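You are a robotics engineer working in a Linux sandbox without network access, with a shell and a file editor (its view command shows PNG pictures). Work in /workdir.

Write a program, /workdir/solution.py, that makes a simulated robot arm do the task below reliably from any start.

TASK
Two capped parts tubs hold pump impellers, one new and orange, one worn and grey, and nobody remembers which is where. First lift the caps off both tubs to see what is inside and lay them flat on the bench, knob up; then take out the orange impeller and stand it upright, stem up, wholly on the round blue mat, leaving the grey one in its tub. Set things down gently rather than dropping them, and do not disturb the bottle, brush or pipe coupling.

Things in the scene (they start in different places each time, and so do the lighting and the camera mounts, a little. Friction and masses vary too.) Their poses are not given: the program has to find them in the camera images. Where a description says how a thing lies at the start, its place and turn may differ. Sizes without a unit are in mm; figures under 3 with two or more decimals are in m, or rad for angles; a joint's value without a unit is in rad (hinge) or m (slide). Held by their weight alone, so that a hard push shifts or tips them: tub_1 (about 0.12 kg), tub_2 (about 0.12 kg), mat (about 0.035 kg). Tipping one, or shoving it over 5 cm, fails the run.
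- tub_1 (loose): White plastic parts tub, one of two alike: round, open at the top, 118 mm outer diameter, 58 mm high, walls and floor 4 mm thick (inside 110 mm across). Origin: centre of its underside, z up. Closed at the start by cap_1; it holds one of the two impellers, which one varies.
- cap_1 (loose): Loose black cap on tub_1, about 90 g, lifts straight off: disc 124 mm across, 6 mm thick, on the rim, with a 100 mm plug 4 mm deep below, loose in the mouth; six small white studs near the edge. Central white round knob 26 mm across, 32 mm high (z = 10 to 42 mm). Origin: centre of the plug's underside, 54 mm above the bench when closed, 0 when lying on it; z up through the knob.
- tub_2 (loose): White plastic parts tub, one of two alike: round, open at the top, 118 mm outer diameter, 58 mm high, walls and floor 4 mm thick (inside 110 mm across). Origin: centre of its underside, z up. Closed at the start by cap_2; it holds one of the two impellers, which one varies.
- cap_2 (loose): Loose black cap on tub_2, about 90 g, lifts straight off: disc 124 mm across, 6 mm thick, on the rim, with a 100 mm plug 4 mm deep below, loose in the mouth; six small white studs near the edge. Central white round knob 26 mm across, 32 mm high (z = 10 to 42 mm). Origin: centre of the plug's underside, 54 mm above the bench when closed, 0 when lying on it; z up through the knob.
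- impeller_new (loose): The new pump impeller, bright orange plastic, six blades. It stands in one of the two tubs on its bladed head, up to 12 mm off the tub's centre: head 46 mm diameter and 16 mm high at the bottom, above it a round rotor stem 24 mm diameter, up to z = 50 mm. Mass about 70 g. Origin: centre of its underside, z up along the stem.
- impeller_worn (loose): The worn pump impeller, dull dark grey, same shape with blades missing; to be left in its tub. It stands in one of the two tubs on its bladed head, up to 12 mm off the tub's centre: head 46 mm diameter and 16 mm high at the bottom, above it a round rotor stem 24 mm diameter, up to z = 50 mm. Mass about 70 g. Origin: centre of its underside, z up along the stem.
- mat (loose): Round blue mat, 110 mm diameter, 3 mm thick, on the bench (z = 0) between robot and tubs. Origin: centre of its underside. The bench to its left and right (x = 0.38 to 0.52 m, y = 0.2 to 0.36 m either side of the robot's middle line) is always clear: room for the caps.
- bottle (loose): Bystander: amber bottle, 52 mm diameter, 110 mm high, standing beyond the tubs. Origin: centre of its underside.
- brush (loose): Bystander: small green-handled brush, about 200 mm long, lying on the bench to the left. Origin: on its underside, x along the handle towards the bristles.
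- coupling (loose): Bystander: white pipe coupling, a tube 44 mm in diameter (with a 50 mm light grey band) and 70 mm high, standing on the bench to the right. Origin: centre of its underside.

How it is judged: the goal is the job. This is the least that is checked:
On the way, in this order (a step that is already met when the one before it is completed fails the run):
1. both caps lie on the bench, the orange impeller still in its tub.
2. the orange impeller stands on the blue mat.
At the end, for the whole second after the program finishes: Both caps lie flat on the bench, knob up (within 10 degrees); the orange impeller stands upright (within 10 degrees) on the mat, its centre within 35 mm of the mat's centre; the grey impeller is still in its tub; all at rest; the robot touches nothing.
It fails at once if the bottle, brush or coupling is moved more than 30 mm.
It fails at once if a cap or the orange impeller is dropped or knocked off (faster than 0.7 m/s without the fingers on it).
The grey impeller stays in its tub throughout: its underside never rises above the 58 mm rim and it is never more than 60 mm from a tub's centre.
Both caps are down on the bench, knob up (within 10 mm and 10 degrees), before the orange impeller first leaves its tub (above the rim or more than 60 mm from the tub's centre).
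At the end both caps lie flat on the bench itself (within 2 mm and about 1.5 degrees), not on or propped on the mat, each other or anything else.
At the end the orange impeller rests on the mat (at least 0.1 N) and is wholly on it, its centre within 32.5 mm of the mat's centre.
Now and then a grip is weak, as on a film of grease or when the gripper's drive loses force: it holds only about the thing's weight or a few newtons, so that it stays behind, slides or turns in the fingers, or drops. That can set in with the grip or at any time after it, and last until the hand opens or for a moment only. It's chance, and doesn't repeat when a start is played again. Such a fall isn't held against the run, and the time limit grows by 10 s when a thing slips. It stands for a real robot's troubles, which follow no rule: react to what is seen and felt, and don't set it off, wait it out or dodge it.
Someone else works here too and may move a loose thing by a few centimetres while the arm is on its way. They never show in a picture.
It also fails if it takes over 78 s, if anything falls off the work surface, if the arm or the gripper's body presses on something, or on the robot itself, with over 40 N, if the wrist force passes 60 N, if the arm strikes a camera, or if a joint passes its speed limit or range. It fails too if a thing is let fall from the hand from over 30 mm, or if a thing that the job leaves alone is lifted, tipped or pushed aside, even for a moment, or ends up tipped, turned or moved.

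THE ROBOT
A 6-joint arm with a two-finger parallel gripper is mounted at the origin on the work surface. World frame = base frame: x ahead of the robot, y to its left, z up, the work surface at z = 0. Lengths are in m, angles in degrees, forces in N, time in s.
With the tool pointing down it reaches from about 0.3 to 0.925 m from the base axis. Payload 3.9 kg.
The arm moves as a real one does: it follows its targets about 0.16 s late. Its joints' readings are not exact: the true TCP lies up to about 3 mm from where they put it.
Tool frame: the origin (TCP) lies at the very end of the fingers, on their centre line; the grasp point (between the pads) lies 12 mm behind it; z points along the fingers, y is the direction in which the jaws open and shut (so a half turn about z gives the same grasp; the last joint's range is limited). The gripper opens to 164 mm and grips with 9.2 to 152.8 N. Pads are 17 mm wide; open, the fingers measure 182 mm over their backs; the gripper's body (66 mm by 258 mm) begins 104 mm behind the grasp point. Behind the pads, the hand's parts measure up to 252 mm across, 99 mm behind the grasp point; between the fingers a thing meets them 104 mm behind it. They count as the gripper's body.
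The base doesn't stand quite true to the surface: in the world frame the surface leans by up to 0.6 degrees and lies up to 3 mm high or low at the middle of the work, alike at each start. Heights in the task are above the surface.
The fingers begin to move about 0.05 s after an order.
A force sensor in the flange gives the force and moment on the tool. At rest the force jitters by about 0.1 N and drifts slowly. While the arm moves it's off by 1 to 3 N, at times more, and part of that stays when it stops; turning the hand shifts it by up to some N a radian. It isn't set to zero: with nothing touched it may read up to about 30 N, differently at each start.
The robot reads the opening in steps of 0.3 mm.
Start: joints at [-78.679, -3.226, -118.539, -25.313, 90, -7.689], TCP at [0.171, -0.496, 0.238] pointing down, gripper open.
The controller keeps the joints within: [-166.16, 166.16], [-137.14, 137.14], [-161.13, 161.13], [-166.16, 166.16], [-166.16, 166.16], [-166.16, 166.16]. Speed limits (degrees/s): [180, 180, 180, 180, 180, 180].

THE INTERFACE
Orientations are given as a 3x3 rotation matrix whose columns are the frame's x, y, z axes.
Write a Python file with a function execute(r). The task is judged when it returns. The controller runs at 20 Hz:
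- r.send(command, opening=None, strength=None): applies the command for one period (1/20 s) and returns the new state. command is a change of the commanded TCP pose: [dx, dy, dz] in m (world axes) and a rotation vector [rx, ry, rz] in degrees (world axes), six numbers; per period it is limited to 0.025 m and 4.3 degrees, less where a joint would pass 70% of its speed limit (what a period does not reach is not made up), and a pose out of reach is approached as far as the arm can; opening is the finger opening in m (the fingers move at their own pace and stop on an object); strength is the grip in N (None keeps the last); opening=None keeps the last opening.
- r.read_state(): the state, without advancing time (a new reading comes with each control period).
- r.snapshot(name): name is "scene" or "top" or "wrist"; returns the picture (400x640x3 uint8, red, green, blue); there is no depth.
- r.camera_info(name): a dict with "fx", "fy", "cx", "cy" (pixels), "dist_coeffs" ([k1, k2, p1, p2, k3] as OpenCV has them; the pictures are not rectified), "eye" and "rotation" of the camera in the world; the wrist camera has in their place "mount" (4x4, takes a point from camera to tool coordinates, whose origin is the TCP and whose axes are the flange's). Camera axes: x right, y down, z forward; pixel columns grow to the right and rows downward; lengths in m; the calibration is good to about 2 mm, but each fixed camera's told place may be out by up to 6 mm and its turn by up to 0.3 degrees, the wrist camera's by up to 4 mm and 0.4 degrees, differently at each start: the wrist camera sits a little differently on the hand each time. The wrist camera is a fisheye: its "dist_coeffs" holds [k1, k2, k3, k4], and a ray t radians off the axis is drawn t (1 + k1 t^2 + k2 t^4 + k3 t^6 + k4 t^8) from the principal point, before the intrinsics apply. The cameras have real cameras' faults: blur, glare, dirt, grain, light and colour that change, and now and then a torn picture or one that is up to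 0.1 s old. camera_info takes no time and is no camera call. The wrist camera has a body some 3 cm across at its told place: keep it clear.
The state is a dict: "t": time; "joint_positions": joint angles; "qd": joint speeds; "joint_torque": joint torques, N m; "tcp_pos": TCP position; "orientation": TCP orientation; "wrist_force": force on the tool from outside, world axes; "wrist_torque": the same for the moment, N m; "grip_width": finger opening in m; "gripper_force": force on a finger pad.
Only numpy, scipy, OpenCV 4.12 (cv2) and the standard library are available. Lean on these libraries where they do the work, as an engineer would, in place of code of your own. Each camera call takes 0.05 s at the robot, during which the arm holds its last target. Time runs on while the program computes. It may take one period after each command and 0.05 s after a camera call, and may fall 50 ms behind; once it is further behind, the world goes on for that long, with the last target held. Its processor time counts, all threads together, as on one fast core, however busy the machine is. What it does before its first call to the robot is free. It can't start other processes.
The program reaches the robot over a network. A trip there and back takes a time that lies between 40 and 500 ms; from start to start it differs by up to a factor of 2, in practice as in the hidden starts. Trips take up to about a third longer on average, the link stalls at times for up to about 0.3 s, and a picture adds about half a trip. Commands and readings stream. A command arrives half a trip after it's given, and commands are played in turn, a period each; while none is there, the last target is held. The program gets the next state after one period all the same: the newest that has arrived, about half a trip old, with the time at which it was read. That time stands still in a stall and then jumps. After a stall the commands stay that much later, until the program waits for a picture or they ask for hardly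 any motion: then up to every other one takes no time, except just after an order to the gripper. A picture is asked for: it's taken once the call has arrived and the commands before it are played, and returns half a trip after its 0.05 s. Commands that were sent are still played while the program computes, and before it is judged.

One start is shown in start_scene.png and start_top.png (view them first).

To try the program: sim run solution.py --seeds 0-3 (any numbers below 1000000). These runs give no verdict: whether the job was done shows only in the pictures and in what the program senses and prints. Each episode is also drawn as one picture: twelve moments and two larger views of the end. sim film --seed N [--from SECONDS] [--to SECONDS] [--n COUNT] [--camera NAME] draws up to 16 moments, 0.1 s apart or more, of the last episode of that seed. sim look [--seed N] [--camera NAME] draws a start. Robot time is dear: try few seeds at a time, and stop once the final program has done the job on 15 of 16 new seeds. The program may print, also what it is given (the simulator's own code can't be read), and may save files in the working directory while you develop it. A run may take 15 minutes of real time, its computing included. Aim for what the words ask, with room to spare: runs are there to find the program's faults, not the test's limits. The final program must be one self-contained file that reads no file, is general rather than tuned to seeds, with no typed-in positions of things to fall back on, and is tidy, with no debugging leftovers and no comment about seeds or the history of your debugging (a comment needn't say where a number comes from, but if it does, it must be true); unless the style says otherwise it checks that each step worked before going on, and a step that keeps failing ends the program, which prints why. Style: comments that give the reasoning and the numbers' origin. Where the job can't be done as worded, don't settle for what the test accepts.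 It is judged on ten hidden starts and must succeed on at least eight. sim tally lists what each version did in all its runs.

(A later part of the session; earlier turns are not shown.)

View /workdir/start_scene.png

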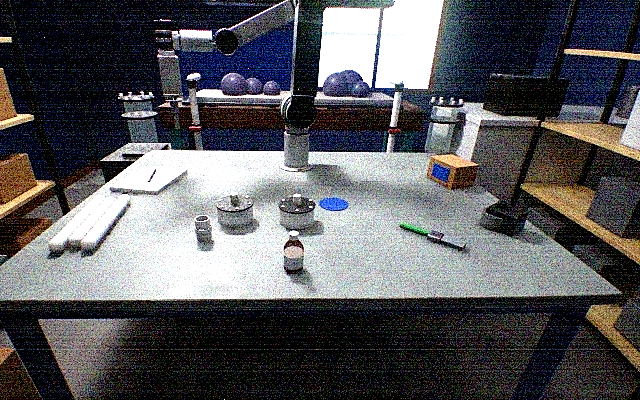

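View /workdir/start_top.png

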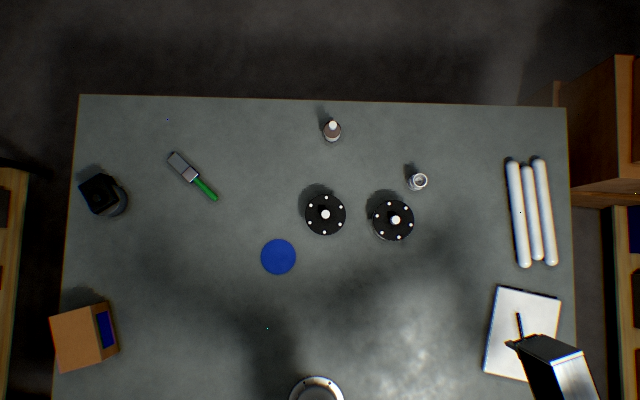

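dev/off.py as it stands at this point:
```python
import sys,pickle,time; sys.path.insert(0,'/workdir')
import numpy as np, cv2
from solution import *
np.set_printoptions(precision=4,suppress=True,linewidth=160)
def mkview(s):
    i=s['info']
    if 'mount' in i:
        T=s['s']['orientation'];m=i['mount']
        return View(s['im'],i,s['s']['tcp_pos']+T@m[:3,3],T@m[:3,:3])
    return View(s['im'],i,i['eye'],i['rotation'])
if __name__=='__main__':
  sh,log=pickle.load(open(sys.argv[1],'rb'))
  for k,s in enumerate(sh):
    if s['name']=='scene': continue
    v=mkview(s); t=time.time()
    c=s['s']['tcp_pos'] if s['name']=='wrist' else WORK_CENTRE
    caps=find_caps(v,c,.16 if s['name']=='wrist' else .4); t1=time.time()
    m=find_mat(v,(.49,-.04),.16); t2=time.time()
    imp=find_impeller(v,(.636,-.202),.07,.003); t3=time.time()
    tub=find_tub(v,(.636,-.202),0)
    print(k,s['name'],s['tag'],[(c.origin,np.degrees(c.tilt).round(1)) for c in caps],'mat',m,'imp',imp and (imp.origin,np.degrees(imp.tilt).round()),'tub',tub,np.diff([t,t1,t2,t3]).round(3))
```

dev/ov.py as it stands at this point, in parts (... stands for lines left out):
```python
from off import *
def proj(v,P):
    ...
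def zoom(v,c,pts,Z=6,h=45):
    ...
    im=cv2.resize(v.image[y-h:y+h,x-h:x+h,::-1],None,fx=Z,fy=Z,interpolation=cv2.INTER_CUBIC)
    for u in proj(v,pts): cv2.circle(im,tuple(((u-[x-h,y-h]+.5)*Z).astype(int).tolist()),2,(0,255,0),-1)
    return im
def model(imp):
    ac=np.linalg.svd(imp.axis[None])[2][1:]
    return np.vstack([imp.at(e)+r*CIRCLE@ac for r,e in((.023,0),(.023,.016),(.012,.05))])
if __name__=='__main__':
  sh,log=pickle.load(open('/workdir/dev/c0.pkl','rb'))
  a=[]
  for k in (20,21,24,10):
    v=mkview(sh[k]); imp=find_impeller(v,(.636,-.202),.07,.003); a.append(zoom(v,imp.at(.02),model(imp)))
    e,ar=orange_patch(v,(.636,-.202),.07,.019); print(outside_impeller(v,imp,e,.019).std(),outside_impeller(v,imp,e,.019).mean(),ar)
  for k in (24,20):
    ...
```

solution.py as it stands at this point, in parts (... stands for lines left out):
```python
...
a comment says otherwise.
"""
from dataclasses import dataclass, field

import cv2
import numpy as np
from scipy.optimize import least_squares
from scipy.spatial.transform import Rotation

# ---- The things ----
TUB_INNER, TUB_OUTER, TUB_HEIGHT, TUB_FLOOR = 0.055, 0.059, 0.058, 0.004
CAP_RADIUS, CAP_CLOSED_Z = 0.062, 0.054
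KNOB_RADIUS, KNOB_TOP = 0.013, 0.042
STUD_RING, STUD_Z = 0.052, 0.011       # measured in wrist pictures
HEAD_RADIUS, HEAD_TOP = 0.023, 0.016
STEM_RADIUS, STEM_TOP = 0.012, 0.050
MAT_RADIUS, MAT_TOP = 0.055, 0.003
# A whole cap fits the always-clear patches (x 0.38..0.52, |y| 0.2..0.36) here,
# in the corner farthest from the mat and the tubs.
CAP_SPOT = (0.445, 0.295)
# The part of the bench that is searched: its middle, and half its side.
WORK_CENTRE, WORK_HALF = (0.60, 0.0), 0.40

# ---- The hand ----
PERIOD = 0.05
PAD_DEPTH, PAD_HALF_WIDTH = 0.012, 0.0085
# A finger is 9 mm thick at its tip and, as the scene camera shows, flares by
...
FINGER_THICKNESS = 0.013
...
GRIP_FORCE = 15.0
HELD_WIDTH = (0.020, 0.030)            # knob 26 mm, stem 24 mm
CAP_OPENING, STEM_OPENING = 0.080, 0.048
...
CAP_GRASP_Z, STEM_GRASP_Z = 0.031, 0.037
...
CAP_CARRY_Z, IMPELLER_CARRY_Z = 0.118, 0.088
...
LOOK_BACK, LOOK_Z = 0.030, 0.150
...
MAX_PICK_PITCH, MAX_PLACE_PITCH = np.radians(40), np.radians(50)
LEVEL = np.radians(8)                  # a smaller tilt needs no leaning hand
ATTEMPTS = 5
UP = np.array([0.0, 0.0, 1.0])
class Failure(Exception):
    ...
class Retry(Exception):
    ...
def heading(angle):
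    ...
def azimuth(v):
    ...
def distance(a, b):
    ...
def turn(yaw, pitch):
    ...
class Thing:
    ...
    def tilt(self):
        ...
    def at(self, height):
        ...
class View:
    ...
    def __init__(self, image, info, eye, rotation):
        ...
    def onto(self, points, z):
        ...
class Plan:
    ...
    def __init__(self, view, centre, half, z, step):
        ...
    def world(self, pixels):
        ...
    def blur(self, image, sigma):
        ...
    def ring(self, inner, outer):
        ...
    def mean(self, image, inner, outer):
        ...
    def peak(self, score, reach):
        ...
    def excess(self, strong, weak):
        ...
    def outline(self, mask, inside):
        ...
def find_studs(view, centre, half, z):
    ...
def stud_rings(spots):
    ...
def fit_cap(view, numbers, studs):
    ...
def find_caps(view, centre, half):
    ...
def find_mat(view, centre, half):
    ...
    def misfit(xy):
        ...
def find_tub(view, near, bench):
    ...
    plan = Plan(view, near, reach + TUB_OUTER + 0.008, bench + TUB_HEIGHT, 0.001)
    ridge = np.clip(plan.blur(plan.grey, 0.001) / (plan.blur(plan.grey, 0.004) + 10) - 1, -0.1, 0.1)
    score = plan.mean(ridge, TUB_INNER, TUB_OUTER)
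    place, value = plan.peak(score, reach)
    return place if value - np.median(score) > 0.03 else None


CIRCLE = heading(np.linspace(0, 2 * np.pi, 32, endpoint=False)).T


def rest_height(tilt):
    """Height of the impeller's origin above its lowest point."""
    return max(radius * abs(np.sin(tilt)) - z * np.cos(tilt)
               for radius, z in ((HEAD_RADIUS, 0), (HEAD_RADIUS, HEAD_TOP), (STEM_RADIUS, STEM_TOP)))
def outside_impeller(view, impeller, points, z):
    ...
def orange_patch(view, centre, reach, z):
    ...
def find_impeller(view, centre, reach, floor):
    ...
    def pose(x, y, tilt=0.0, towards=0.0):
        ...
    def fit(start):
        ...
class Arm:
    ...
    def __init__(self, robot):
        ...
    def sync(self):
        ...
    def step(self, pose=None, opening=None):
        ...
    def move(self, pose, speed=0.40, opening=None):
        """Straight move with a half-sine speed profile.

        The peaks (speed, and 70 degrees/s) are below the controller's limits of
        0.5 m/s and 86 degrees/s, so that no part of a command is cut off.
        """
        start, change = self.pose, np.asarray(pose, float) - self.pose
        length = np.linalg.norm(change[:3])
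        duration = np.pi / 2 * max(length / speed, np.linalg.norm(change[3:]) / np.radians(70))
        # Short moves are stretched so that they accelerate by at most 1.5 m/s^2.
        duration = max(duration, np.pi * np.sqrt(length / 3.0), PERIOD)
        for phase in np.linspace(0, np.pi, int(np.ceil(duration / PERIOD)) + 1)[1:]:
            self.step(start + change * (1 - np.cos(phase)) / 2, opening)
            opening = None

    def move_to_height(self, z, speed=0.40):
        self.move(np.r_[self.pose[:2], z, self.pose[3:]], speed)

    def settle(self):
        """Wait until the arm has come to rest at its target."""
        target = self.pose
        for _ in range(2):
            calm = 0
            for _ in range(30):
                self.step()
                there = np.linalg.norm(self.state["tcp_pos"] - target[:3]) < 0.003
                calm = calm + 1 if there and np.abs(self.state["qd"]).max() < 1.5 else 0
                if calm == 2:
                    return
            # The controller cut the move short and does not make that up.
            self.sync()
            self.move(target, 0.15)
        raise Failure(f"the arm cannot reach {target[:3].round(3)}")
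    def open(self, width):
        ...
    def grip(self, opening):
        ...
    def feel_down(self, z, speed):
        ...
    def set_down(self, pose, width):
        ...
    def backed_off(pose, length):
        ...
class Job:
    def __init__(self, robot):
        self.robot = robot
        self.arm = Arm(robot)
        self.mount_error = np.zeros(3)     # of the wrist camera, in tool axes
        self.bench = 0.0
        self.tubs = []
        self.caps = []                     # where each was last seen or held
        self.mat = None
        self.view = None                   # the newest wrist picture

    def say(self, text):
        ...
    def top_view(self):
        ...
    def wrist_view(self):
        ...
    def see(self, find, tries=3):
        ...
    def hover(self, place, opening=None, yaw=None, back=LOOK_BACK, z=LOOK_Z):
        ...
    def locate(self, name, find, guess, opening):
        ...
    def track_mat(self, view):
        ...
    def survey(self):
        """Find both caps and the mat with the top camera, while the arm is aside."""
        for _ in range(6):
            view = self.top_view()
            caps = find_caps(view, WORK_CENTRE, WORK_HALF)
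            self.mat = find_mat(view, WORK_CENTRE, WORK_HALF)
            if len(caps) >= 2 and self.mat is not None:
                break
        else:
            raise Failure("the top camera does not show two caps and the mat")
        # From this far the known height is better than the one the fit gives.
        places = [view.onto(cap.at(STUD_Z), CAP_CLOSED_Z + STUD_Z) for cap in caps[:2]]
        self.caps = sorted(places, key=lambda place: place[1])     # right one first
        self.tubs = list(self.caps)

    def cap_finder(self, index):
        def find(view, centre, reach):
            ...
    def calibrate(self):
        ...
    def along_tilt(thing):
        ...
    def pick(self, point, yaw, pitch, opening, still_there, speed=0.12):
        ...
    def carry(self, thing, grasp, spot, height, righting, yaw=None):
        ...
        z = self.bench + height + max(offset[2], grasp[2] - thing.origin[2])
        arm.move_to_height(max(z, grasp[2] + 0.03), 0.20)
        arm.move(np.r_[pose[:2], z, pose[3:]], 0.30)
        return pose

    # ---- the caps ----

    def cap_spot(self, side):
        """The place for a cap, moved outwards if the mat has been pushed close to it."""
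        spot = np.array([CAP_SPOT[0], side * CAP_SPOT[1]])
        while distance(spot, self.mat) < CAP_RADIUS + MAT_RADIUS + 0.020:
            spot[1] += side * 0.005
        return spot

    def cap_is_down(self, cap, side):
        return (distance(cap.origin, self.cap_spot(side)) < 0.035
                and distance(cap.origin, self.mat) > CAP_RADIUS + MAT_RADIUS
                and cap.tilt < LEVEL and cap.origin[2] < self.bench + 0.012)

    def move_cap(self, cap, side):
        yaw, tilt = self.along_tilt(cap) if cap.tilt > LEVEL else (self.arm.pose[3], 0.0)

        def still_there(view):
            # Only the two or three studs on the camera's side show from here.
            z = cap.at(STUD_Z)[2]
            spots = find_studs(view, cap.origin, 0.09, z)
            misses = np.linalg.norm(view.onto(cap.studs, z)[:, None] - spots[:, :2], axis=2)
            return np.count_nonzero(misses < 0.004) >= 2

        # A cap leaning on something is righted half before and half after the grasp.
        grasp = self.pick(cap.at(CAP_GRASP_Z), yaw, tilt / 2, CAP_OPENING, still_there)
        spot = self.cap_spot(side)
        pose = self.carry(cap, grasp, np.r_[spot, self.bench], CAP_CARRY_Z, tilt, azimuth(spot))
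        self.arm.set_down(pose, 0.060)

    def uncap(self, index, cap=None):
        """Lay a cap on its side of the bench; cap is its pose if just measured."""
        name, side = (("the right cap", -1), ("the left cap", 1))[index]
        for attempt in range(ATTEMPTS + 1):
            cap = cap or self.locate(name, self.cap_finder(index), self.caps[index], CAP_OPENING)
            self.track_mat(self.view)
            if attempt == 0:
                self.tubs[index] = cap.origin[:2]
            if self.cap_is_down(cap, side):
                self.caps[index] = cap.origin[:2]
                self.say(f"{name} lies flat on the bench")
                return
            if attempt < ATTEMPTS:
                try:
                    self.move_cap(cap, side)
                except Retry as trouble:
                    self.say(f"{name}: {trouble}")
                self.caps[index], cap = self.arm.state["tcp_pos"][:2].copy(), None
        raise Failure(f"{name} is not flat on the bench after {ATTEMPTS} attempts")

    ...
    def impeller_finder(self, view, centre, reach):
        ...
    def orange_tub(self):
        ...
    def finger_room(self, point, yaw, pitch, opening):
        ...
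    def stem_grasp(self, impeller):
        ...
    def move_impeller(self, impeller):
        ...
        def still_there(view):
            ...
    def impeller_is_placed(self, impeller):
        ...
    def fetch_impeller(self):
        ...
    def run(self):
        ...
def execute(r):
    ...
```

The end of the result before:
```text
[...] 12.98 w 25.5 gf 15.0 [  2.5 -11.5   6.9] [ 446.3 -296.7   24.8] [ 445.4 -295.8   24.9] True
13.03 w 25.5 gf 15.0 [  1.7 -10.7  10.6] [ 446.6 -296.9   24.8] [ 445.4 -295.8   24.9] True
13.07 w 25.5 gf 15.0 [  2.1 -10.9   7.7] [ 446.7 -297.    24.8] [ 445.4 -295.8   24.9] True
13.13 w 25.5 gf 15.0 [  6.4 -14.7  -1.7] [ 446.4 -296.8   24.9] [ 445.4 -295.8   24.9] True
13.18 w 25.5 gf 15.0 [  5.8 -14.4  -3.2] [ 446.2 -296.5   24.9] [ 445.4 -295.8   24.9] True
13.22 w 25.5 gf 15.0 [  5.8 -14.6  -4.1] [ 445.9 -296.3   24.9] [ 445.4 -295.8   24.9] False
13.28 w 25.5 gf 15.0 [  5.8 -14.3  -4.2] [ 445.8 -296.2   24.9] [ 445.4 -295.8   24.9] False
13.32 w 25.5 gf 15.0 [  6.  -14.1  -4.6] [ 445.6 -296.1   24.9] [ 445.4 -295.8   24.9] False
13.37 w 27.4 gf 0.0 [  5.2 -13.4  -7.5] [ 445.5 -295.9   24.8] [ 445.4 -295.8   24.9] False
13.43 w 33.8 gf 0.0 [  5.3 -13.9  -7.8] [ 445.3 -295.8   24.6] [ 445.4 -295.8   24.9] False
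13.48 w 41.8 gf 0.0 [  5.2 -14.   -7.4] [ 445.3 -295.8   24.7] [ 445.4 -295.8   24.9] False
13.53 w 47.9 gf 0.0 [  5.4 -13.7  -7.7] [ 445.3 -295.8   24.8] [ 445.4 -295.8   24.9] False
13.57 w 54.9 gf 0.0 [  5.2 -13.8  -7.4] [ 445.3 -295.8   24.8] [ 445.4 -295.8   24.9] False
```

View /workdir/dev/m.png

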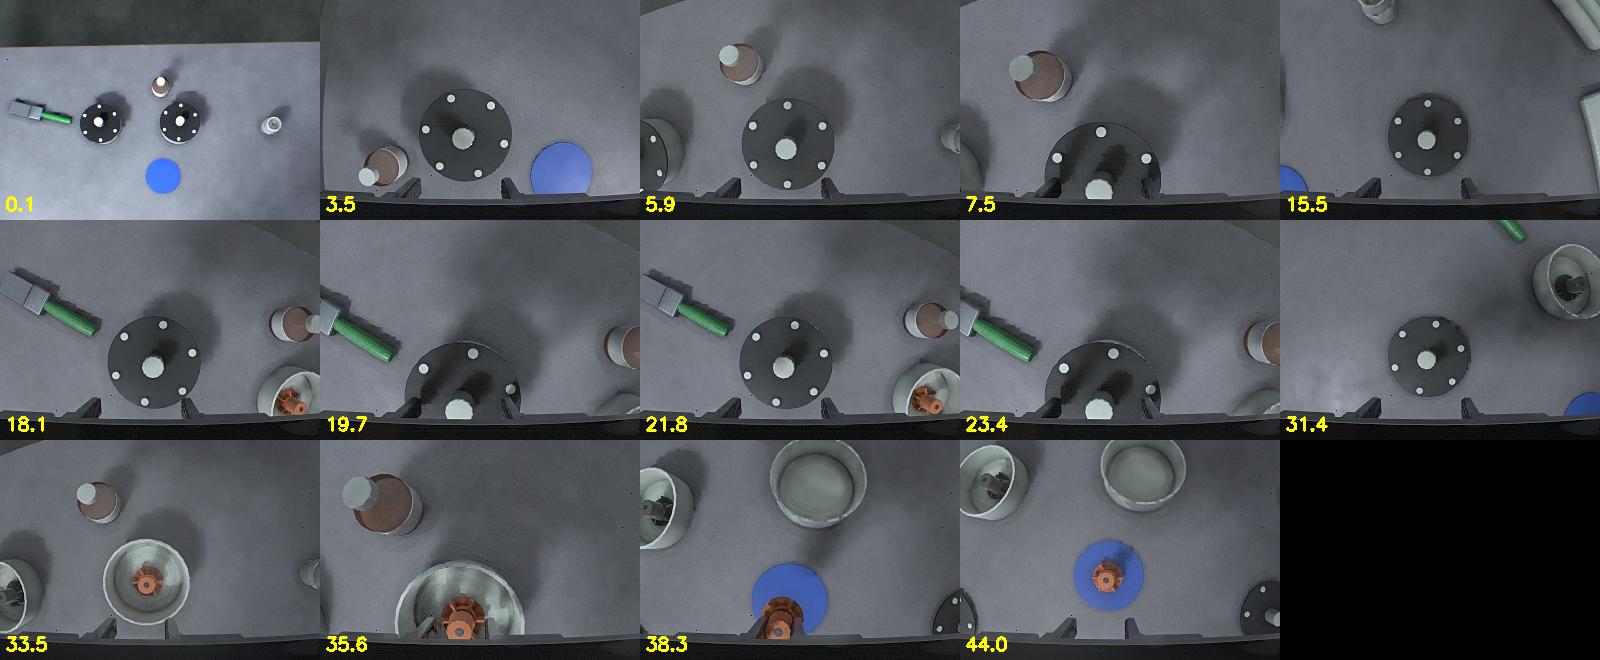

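```bash
cd /workdir; cat > dev/weak.py <<'E'
import pickle,sys,numpy as np
for f in sys.argv[1:]:
    sh,log=pickle.load(open(f,'rb')); print(f)
    run=[]
    for s,p,h in log+[(log[-1][0],None,False)]:
        if h and s['gripper_force']<13: run.append(s)
        elif run:
            print('  weak %.2f-%.2f gf %s w %.1f z %.0f->%.0f'%(run[0]['t'],run[-1]['t'],np.round([s['gripper_force'] for s in run[:8]],1),run[-1]['grip_width']*1e3,run[0]['tcp_pos'][2]*1e3,run[-1]['tcp_pos'][2]*1e3)); run=[]
E
python3 dev/weak.py dev/rec/*.pkl; sim run dev/rec.py --seeds 3-6; python3 dev/weak.py dev/rec/*.pkl
```

```text
dev/rec/21398652.pkl
  weak 11.37-11.43 gf [6.8 5.3] w 25.8 z 50->49
  weak 20.46-20.86 gf [6.6 4.1 3.8 3.8 3.8 3.8 3.8 0. ] w 9.3 z 75->106
seed 3: ran (46.23 s, 0.05 s of it while the program computed)
  peaks (forces smoothed over 0.04 s; joint_speed as a share of its limit): {'wrist_N': 19.47, 'joint_speed': 0.4}; upsets: ['mat was moved 25 mm at 1.4 s']
  printed:
      5.1 s     calibrate [ 0.5815 -0.1587  0.0557] tilt 2.2 az -42 err [-0.6771 -0.0254  1.7087] top [array([ 0.5855, -0.1636]), array([ 0.7066, -0.0106])]
     11.3 s     feel_down False z-limit -1.1
     12.4 s     feel_down True z-limit 9.0
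     14.6 s     locate [ 0.4454 -0.2942  0.0022] tilt 1.9 az -60
     14.6 s  the right cap lies flat on the bench
     16.9 s     locate [ 0.7022 -0.0076  0.0554] tilt 1.9 az -28
     24.1 s     feel_down False z-limit -1.1
     25.0 s     feel_down True z-limit 10.3
     27.1 s     locate [0.4445 0.2956 0.0034] tilt 2.2 az -2
     27.1 s  the left cap lies flat on the bench
     29.2 s     orange_tub [ 0.7055 -0.0038  0.0047] tilt 0.0 az 0
     29.2 s     stem_grasp [ 0.7055 -0.0038  0.0417] [-0.0109  0.      0.048   0.0136  0.    ]
     32.4 s  the orange impeller: it slipped out of the fingers
     33.5 s     locate [ 0.7049 -0.0024  0.0047] tilt 0.0 az 0
     33.5 s     stem_grasp [ 0.7049 -0.0024  0.0417] [-0.0055  0.      0.048   0.0123  0.    ]
     41.3 s     feel_down False z-limit -1.1
     42.5 s     feel_down True z-limit 8.6
     44.6 s     locate [ 0.4388 -0.0854  0.0047] tilt 0.0 az 0
     44.6 s  the orange impeller stands 2 mm from the mat's centre
     44.6 s  done
    /workdir/dev/rec/21406728.pkl 14
seed 4: stopped at 22.17 s: the force at the wrist passed 60 N (22.17 s)
  peaks (forces smoothed over 0.04 s; joint_speed as a share of its limit): {'wrist_N': 64.6, 'joint_speed': 0.38}
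  printed:
      5.5 s     calibrate [ 0.5983 -0.0947  0.0533] tilt 1.9 az -34 err [-1.585  -0.0905 -0.669 ] top [array([ 0.5968, -0.0949]), array([0.5158, 0.2473])]
     12.0 s     feel_down False z-limit -1.1
     13.2 s     feel_down True z-limit 8.9
     15.2 s     locate [ 0.4452 -0.2947 -0.    ] tilt 1.7 az -60
     15.2 s  the right cap lies flat on the bench
     17.9 s     locate [0.5159 0.2459 0.055 ] tilt 1.8 az -5
    /workdir/dev/rec/21403998.pkl 7
seed 5: ran (41.16 s)
  peaks (forces smoothed over 0.04 s; joint_speed as a share of its limit): {'wrist_N': 18.11, 'joint_speed': 0.4}
  printed:
      5.2 s     calibrate [ 0.5964 -0.1619  0.0543] tilt 1.6 az -40 err [-3.9513 -1.3748  0.2721] top [array([ 0.5978, -0.1618]), array([0.6107, 0.0878])]
     11.4 s     feel_down False z-limit -1.1
     12.5 s     feel_down True z-limit 9.0
     14.6 s     locate [ 0.4453 -0.2945  0.0007] tilt 1.3 az -61
     14.6 s  the right cap lies flat on the bench
     16.7 s     locate [0.6084 0.0866 0.0547] tilt 1.5 az -14
     23.0 s     feel_down False z-limit -1.1
     23.9 s     feel_down True z-limit 10.3
     25.9 s     locate [0.4445 0.2955 0.0019] tilt 1.3 az -5
     25.9 s  the left cap lies flat on the bench
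     28.3 s     orange_tub [ 0.5908 -0.1567  0.0033] tilt 0.0 az 0
     28.3 s     stem_grasp [ 0.5908 -0.1567  0.0403] [-0.2651  0.      0.048   0.0106  0.    ]
     36.0 s     feel_down False z-limit -1.1
     37.1 s     feel_down True z-limit 9.0
     39.7 s     locate [0.425  0.1486 0.0033] tilt 0.0 az 0
     39.7 s  the orange impeller stands 2 mm from the mat's centre
     39.7 s  done
    /workdir/dev/rec/21405715.pkl 12
seed 6: ran (26.52 s)
  peaks (forces smoothed over 0.04 s; joint_speed as a share of its limit): {'wrist_N': 57.13, 'joint_speed': 0.4}
  printed:
      5.3 s     calibrate [ 0.5723 -0.0715  0.0567] tilt 1.5 az -31 err [-0.1369 -1.1428  2.6794] top [array([ 0.5732, -0.074 ]), array([0.5197, 0.2291])]
     11.7 s     feel_down False z-limit -1.1
     13.0 s     feel_down True z-limit 8.7
     15.1 s     locate [ 0.4453 -0.2947  0.0031] tilt 1.3 az -54
     15.1 s  the right cap lies flat on the bench
     17.7 s     locate [0.5204 0.2297 0.0578] tilt 1.3 az -16
     25.1 s  STOPPED the arm cannot reach [0.446 0.295 0.05 ]
    /workdir/dev/rec/21404342.pkl 7
seed 3 drawn, picture: /workdir/pics/film_7_3.png
seed 4 drawn, picture: /workdir/pics/film_7_4.png
seed 5 drawn, picture: /workdir/pics/film_7_5.png
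seed 6 drawn, picture: /workdir/pics/film_7_6.png
4 run
dev/rec/21398652.pkl
  weak 11.37-11.43 gf [6.8 5.3] w 25.8 z 50->49
  weak 20.46-20.86 gf [6.6 4.1 3.8 3.8 3.8 3.8 3.8 0. ] w 9.3 z 75->106
dev/rec/21403998.pkl
dev/rec/21404342.pkl
dev/rec/21405715.pkl
dev/rec/21406728.pkl
  weak 32.02-32.42 gf [8.3 4.3 3.9 3.9 3.9 3.9 3.9 3.9] w 18.8 z 30->56
```

```bash
cd /workdir; for i in $(seq 10 49); do sim look --seed $i --camera top >/dev/null; done; python3 -c "
import cv2,numpy as np
a=[cv2.imread(f'pics/look_{i}.png')[90:330,130:510] for i in range(10,50)]
cv2.imwrite('dev/m.png',cv2.resize(np.vstack([np.hstack(a[i:i+5]) for i in range(0,40,5)]),None,fx=.9,fy=.9,interpolation=cv2.INTER_AREA))"
```

View /workdir/dev/m.png

View /workdir/pics/film_7_6.png

```text
[ WARN:0@0.349] global loadsave.cpp:275 findDecoder imread_('pics/look_47.png'): can't open/read file: check file path/integrity
Traceback (most recent call last):
  File "<string>", line 3, in <module>
    a=[cv2.imread(f'pics/look_{i}.png')[90:330,130:510] for i in range(10,50)]
       ~~~~~~~~~~~~~~~~~~~~~~~~~~~~~~~~^^^^^^^^^^^^^^^^
TypeError: 'NoneType' object is not subscriptable
```

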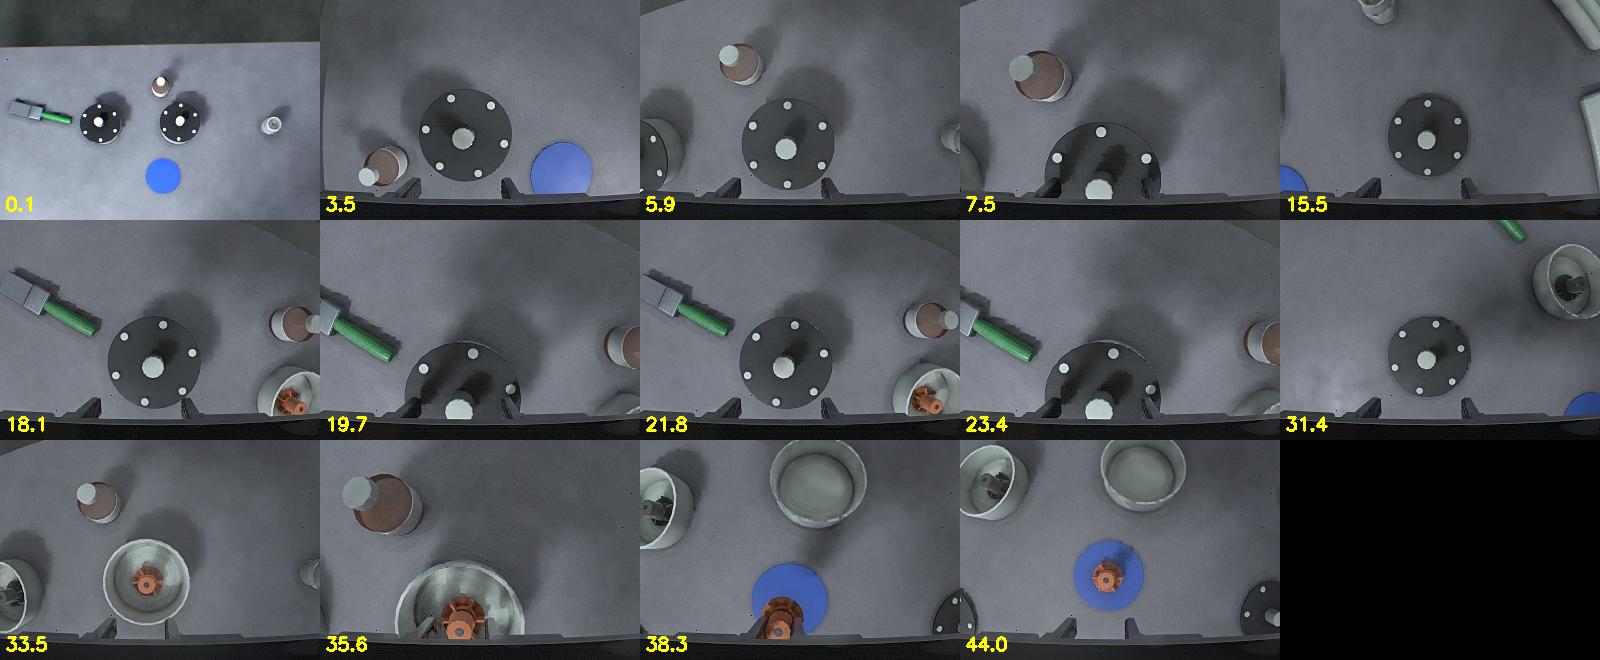

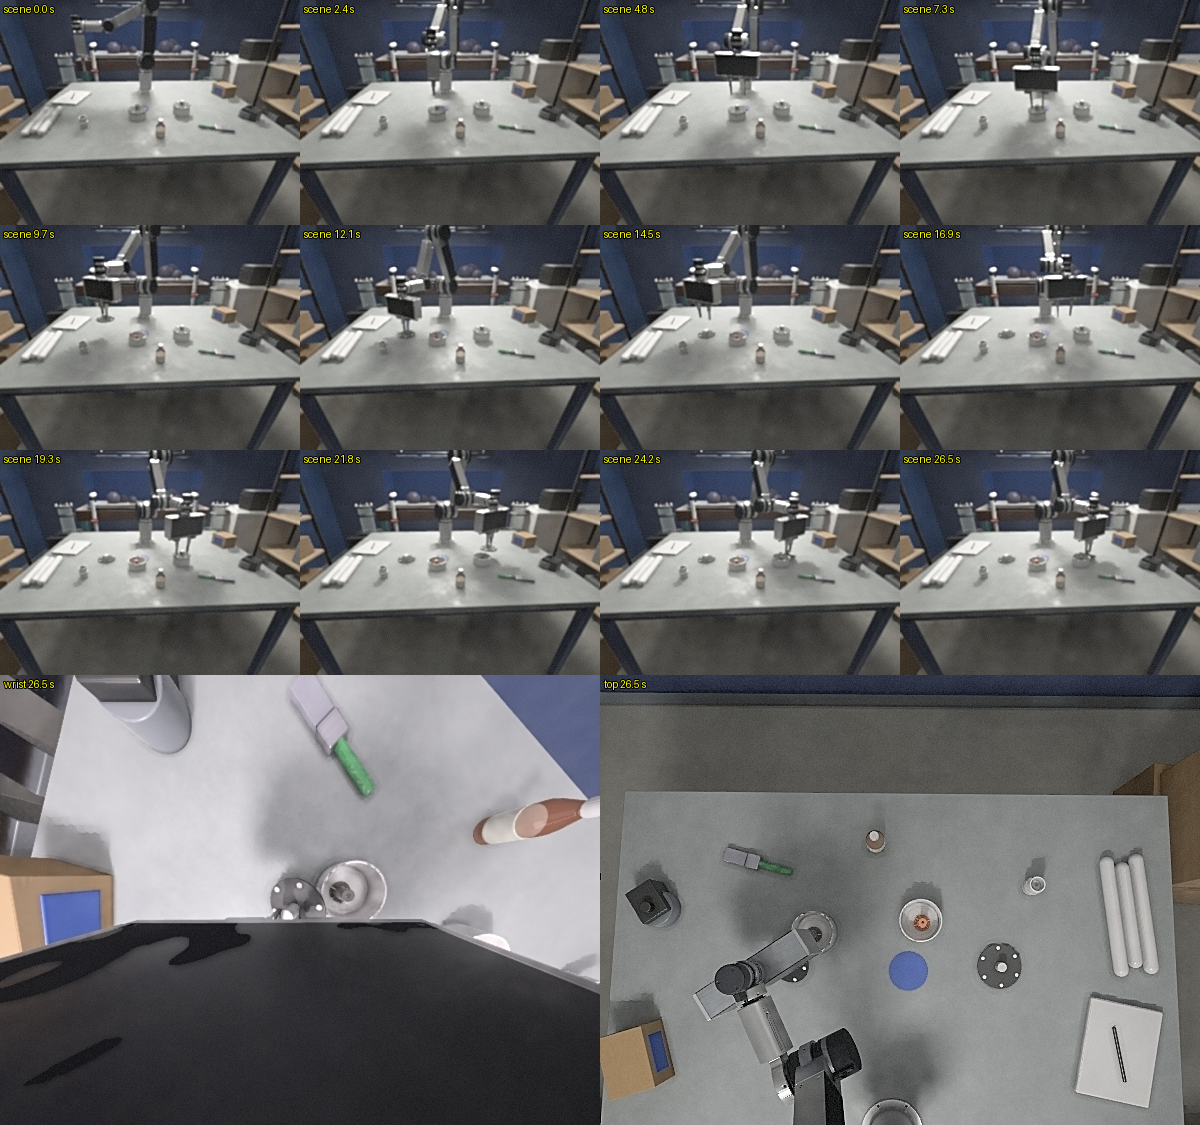

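```bash
cd /workdir; python3 -c "
import cv2,numpy as np
a=[cv2.imread(f'pics/look_{i}.png')[90:330,130:510] for i in range(7,47)]
cv2.imwrite('dev/m.png',cv2.resize(np.vstack([np.hstack(a[i:i+5]) for i in range(0,40,5)]),None,fx=.9,fy=.9,interpolation=cv2.INTER_AREA))"
```

View /workdir/dev/m.png

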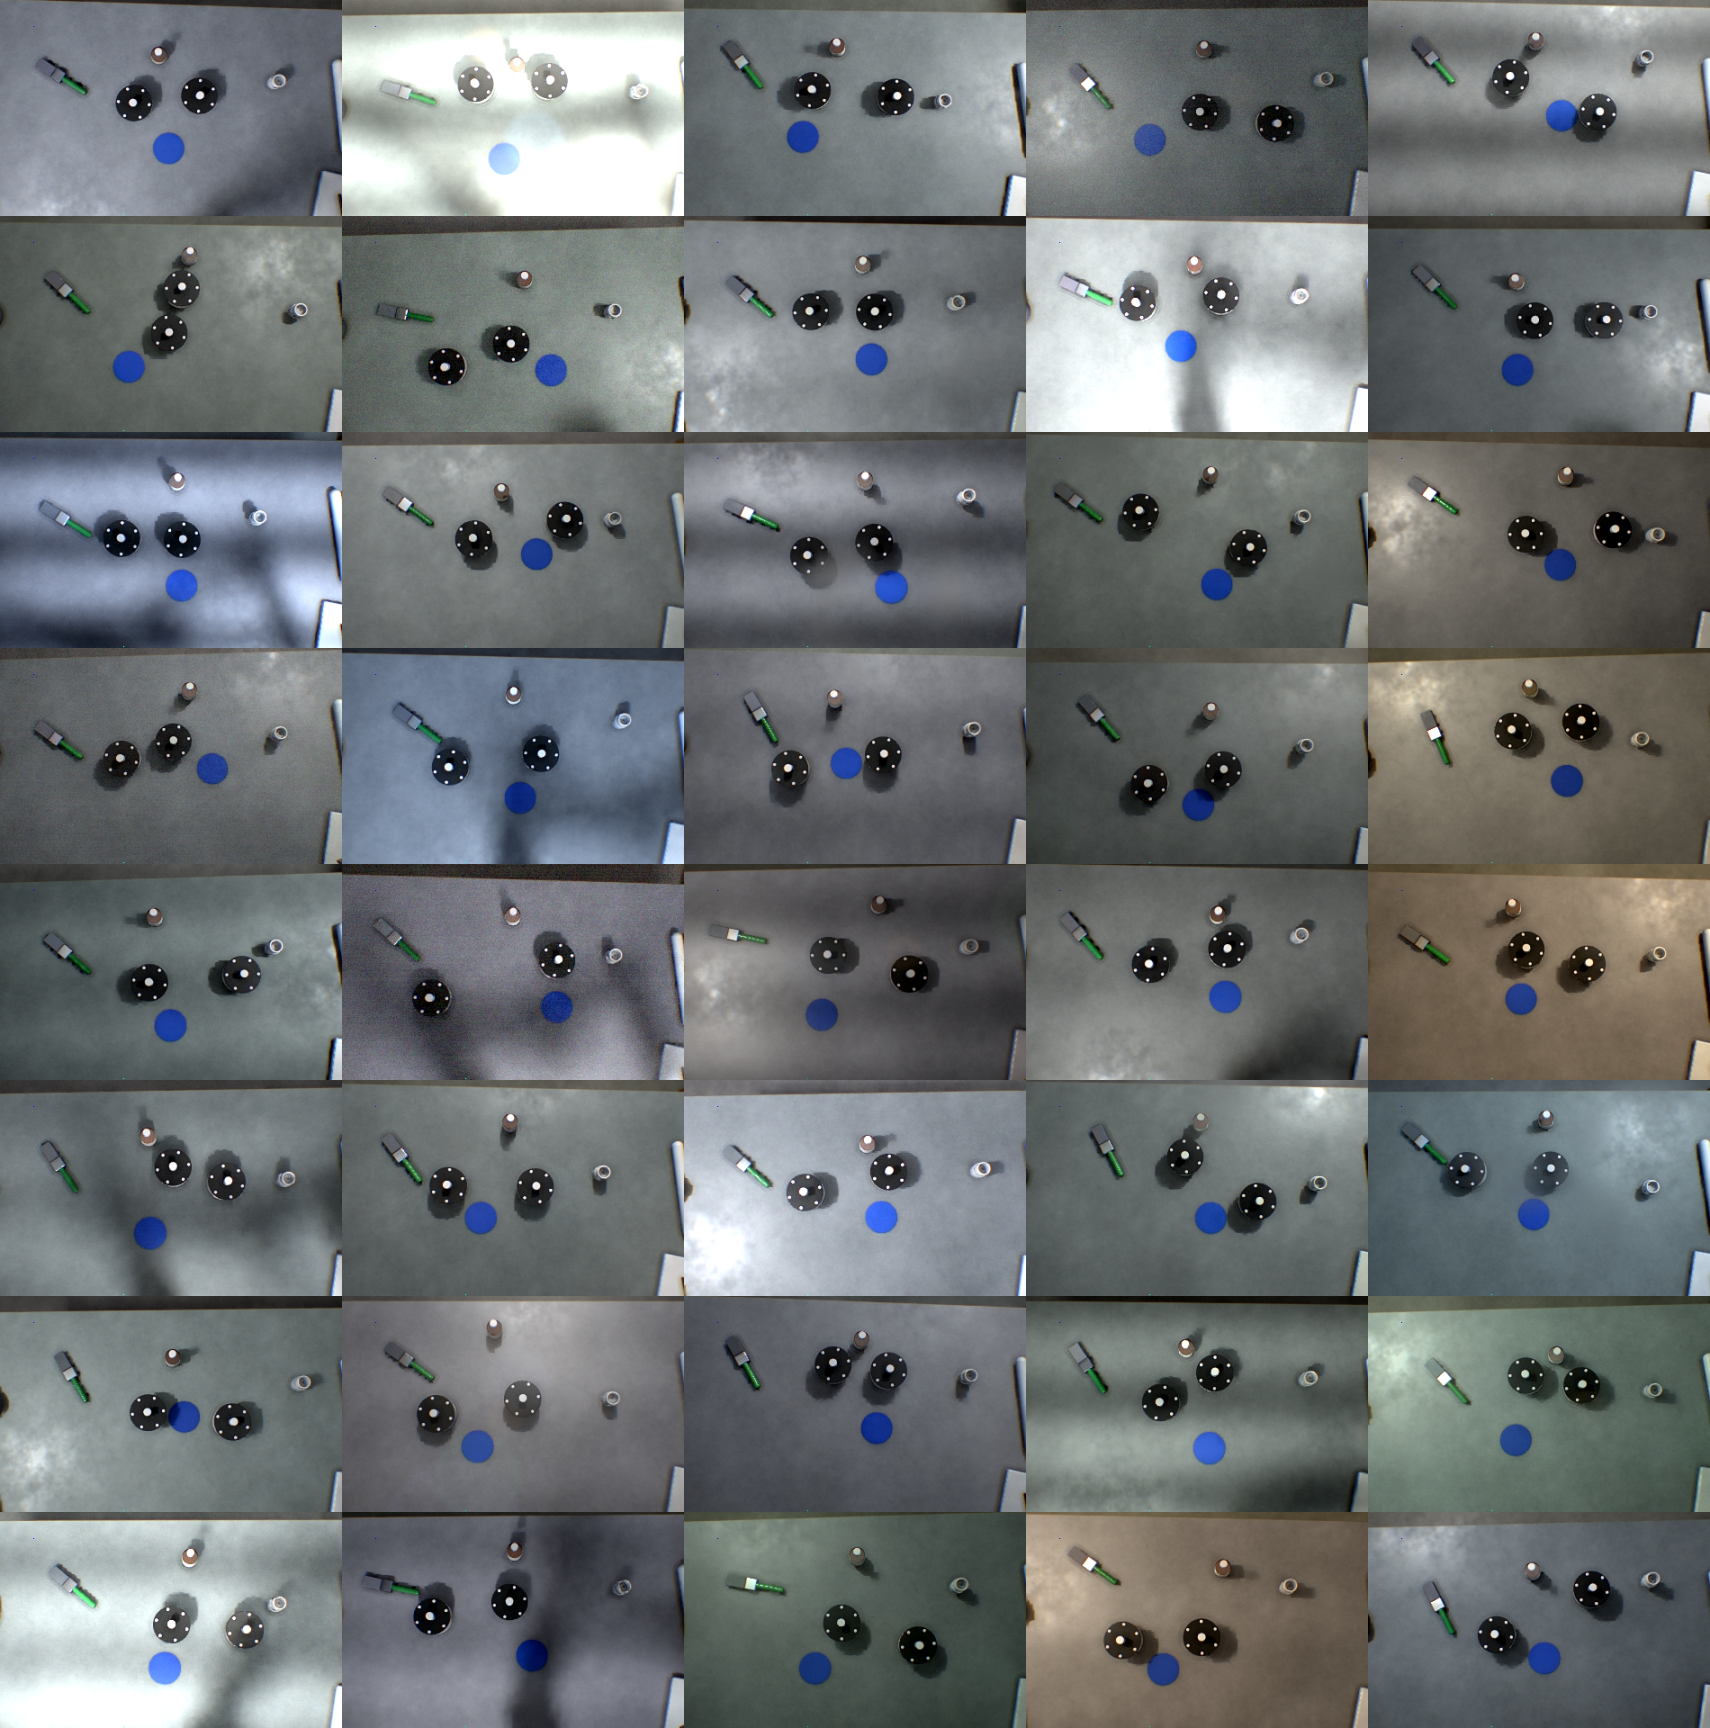

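```bash
cd /workdir; python3 - <<'E'
s=open('solution.py').read()
def rep(a,b):
    global s
    assert s.count(a)==1,a
    s=s.replace(a,b)
rep('''# A whole cap fits the always-clear patches (x 0.38..0.52, |y| 0.2..0.36) here,
# in the corner farthest from the mat and the tubs.
CAP_SPOT = (0.445, 0.295)
''','''# The middle of the patches meant for the caps (x 0.38..0.52, |y| 0.2..0.36). A tub
# can reach into them, so the free place nearest to it is sought in the pictures.
CAP_PATCH = (0.45, 0.28)
CAP_MARGIN = 0.045                     # things may be moved by a few centimetres
''')
rep('''from scipy.spatial.transform''','''from scipy.spatial import cKDTree
from scipy.spatial.transform''')
rep('''CIRCLE = heading(''','''def find_clutter(view):
    """Points on sharp edges: things have them, the bench's glare and shading do not."""
    plan = Plan(view, WORK_CENTRE, WORK_HALF + 0.1, 0.0, 0.003)
    smooth = np.log(plan.blur(plan.grey, 0.004) + 20)
    sharpness = np.abs(smooth - plan.blur(smooth, 0.008))
    return plan.world(np.argwhere(sharpness > max(0.06, 8 * np.median(sharpness)))[:, ::-1])


CIRCLE = heading(''')
rep('''        self.mat = None
''','''        self.mat = None
        self.clutter = None                # edges of all things, as at the start
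''')
rep('''        self.tubs = list(self.caps)
''','''        self.tubs = list(self.caps)
        self.clutter = cKDTree(find_clutter(view))
''')
a=s.index('    def cap_spot(');b=s.index('    def move_cap(')
s=s[:a]+'''    def cap_room(self, places):
        """Gap from a cap at each place to the nearest of the tubs and the mat."""
        things = [(tub, TUB_OUTER) for tub in self.tubs] + [(self.mat, MAT_RADIUS)]
        return np.min([np.linalg.norm(places - centre, axis=-1) - radius for centre, radius in things], axis=0) - CAP_RADIUS

    def cap_spot(self, side):
        """A free place for a cap, as near as may be to the patch on that side."""
        shifts = np.mgrid[-0.12:0.001:0.01, -0.08:0.101:0.01].reshape(2, -1).T
        places = (CAP_PATCH + shifts) * [1, side]
        # Tubs and mat are certain and count double; an edge may be a mere shadow.
        merit = (2 * np.minimum(self.cap_room(places), CAP_MARGIN)
                 + np.minimum(self.clutter.query(places)[0] - CAP_RADIUS, CAP_MARGIN)
                 - 0.1 * np.linalg.norm(shifts, axis=1))
        return places[merit.argmax()]

    def cap_is_down(self, cap, spot):
        """The camera cannot tell a degree of tilt, so flat means level, low and clear of all."""
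        return (distance(cap.origin, spot) < 0.030 and self.cap_room(cap.origin[:2]) > 0.005
                and cap.tilt < LEVEL and cap.origin[2] < self.bench + 0.012)

'''+s[b:]
rep("def move_cap(self, cap, side):","def move_cap(self, cap, spot):")
rep('''        spot = self.cap_spot(side)
        pose = self.carry(cap''','''        pose = self.carry(cap''')
rep('''        for attempt in range(ATTEMPTS + 1):
''','''        spot = None
        for attempt in range(ATTEMPTS + 1):
''')
rep('''            if self.cap_is_down(cap, side):''','''            elif self.cap_is_down(cap, spot):''')
rep('''                try:
                    self.move_cap(cap, side)''','''                spot = self.cap_spot(side)
                try:
                    self.move_cap(cap, spot)''')
rep('''        for phase in np.linspace(0, np.pi, int(np.ceil(duration / PERIOD)) + 1)[1:]:
            self.step(start + change * (1 - np.cos(phase)) / 2, opening)
            opening = None
''','''        for phase in np.linspace(0, np.pi, int(np.ceil(duration / PERIOD)) + 1)[1:]:
            self.step(start + change * (1 - np.cos(phase)) / 2, opening)
            opening = None

    def descend(self, pose, speed):
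        """Move down through what should be free space and come to rest there.

        Motion upsets the force by a few N; at 12 N something is in the way, and
        the hand goes back to where it started.
        """
        start = self.pose
        self.force_limit = self.state["wrist_force"][2] + 12.0
        try:
            self.move(pose, speed)
            self.settle()
        except Blocked:
            self.force_limit = np.inf
            self.pose = np.r_[self.state["tcp_pos"], self.pose[3:]]
            raise
        finally:
            self.force_limit = np.inf
''')
open('solution.py','w').write(s)
E
cat > dev/tops.py <<'E'
from off import *
sh,_=pickle.load(open('/workdir/dev/c0.pkl','rb')); info=sh[0]['info']
out=[]
for i in range(1,47):
    im=cv2.imread(f'/workdir/pics/look_{i}.png')[...,::-1].copy()
    v=View(im,info,info['eye'],info['rotation'])
    caps=find_caps(v,WORK_CENTRE,WORK_HALF); m=find_mat(v,WORK_CENTRE,WORK_HALF)
    if len(caps)!=2 or m is None: print(i,len(caps),m)
    p=Plan(v,WORK_CENTRE,.5,0,.003); o=p.rgb.astype('u1')[...,::-1].copy()
    cl=find_clutter(v); q=np.round((cl-p.corner)/.003).astype(int); o[q[:,1],q[:,0]]=(0,0,255)
    if len(caps)>=2 and m is not None:
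        j=Job.__new__(Job); j.tubs=[v.onto(c.at(STUD_Z),.065) for c in caps[:2]]; j.mat=m; j.clutter=cKDTree(cl)
        for sd in(-1,1): cv2.circle(o,tuple(((j.cap_spot(sd)-p.corner)/.003).astype(int).tolist()),20,(0,255,0),1)
    out.append(cv2.resize(o[::-1,30:270][:,::-1].transpose(1,0,2),None,fx=.8,fy=.8,interpolation=cv2.INTER_AREA))
out=out[:42]
cv2.imwrite('/workdir/dev/m.png',np.vstack([np.hstack(out[i:i+7]) for i in range(0,42,7)]))
E
python3 dev/tops.py
cat > dev/col.py <<'E'
from off import *
import glob
for f in glob.glob('/workdir/dev/rec/*.pkl')+['/workdir/dev/c0.pkl']:
    sh,_=pickle.load(open(f,'rb')); print(f)
    for s in sh:
        if s['name']!='wrist' or s['s']['tcp_pos'][2]<.14 or s['s']['tcp_pos'][0]<.5: continue
        p=Plan(mkview(s),(.68,0),.25,.03,.002); o=p.blur(p.excess(0,2),.005); r=[]
        for k in range(2):
            _,val,_,px=cv2.minMaxLoc(o); r.append((p.world(px).round(2),round(val,2),p.rgb[px[1],px[0]].round())); cv2.circle(o,px,30,0,-1)
        print(s['tag'],r)
E
python3 dev/col.py | sed 's/array//g;s/, dtype=float32//g'
```

View /workdir/dev/m.png

```text
/workdir/dev/rec/21398652.pkl
3.5 [(([0.8 , 0.02]), 0.15, ([110.,  95.,  88.])), (([ 0.93, -0.25]), 0.03, ([69., 73., 71.]))]
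5.9 [(([0.78, 0.01]), 0.11, ([115., 103.,  98.])), (([ 0.93, -0.14]), 0.02, ([64., 67., 66.]))]
18.1 [(([ 0.67, -0.04]), 0.4, ([93., 52., 33.])), (([ 0.78, -0.04]), 0.15, ([96., 79., 71.]))]
21.8 [(([ 0.67, -0.04]), 0.41, ([88., 49., 30.])), (([ 0.78, -0.04]), 0.15, ([103.,  88.,  81.]))]
33.5 [(([ 0.67, -0.07]), 0.31, ([165., 111.,  86.])), (([0.78, 0.01]), 0.12, ([104.,  91.,  87.]))]
/workdir/dev/rec/21403998.pkl
3.1 [(([0.82, 0.25]), 0.06, ([67., 69., 49.])), (([ 0.93, -0.19]), 0.04, ([103., 106., 104.]))]
5.7 [(([0.76, 0.04]), 0.18, ([139., 112., 101.])), (([ 0.93, -0.03]), 0.05, ([115., 117., 114.]))]
/workdir/dev/rec/21405715.pkl
3.0 [(([0.85, 0.16]), 0.06, ([162., 162., 155.])), (([ 0.93, -0.23]), 0.04, ([87., 79., 79.]))]
5.4 [(([0.8 , 0.09]), 0.13, ([72., 49., 43.])), (([0.77, 0.01]), 0.06, ([40., 27., 27.]))]
16.9 [(([ 0.6 , -0.14]), 0.45, ([101.,  46.,  27.])), (([0.79, 0.05]), 0.1, ([124., 101.,  99.]))]
28.4 [(([ 0.6 , -0.17]), 0.39, ([176.,  99.,  72.])), (([0.8 , 0.09]), 0.13, ([63., 40., 36.]))]
/workdir/dev/rec/21406728.pkl
2.9 [(([0.84, 0.15]), 0.1, ([148., 148., 138.])), (([ 0.59, -0.15]), 0.06, ([187., 186., 189.]))]
5.3 [(([0.82, 0.16]), 0.13, ([75., 58., 57.])), (([0.78, 0.07]), 0.07, ([44., 34., 34.]))]
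17.1 [(([0.82, 0.12]), 0.09, ([121., 108., 109.])), (([ 0.69, -0.01]), 0.04, ([170., 169., 172.]))]
29.4 [(([ 0.71, -0.02]), 0.42, ([107.,  60.,  39.])), (([0.79, 0.13]), 0.09, ([103.,  91.,  92.]))]
33.7 [(([ 0.71, -0.01]), 0.43, ([95., 51., 30.])), (([0.82, 0.12]), 0.09, ([112.,  99., 100.]))]
/workdir/dev/rec/21404342.pkl
3.1 [(([0.65, 0.06]), 0.07, ([70., 71., 60.])), (([0.78, 0.05]), 0.05, ([43., 36., 36.]))]
5.5 [(([0.81, 0.09]), 0.17, ([157., 128., 117.])), (([ 0.43, -0.23]), 0.14, ([63., 56., 53.]))]
/workdir/dev/c0.pkl
h200 [(([0.8 , 0.04]), 0.06, ([150., 138., 130.])), (([ 0.79, -0.02]), 0.02, ([107., 100.,  96.]))]
h200 [(([ 0.63, -0.19]), 0.32, ([148.,  95.,  67.])), (([0.81, 0.02]), 0.12, ([124., 103.,  93.]))]
tub150 [(([ 0.63, -0.2 ]), 0.33, ([200., 128.,  88.])), (([0.8 , 0.05]), 0.06, ([154., 141., 132.]))]
tub150 [(([ 0.63, -0.19]), 0.32, ([128.,  81.,  56.])), (([0.81, 0.02]), 0.12, ([117.,  97.,  87.]))]
```

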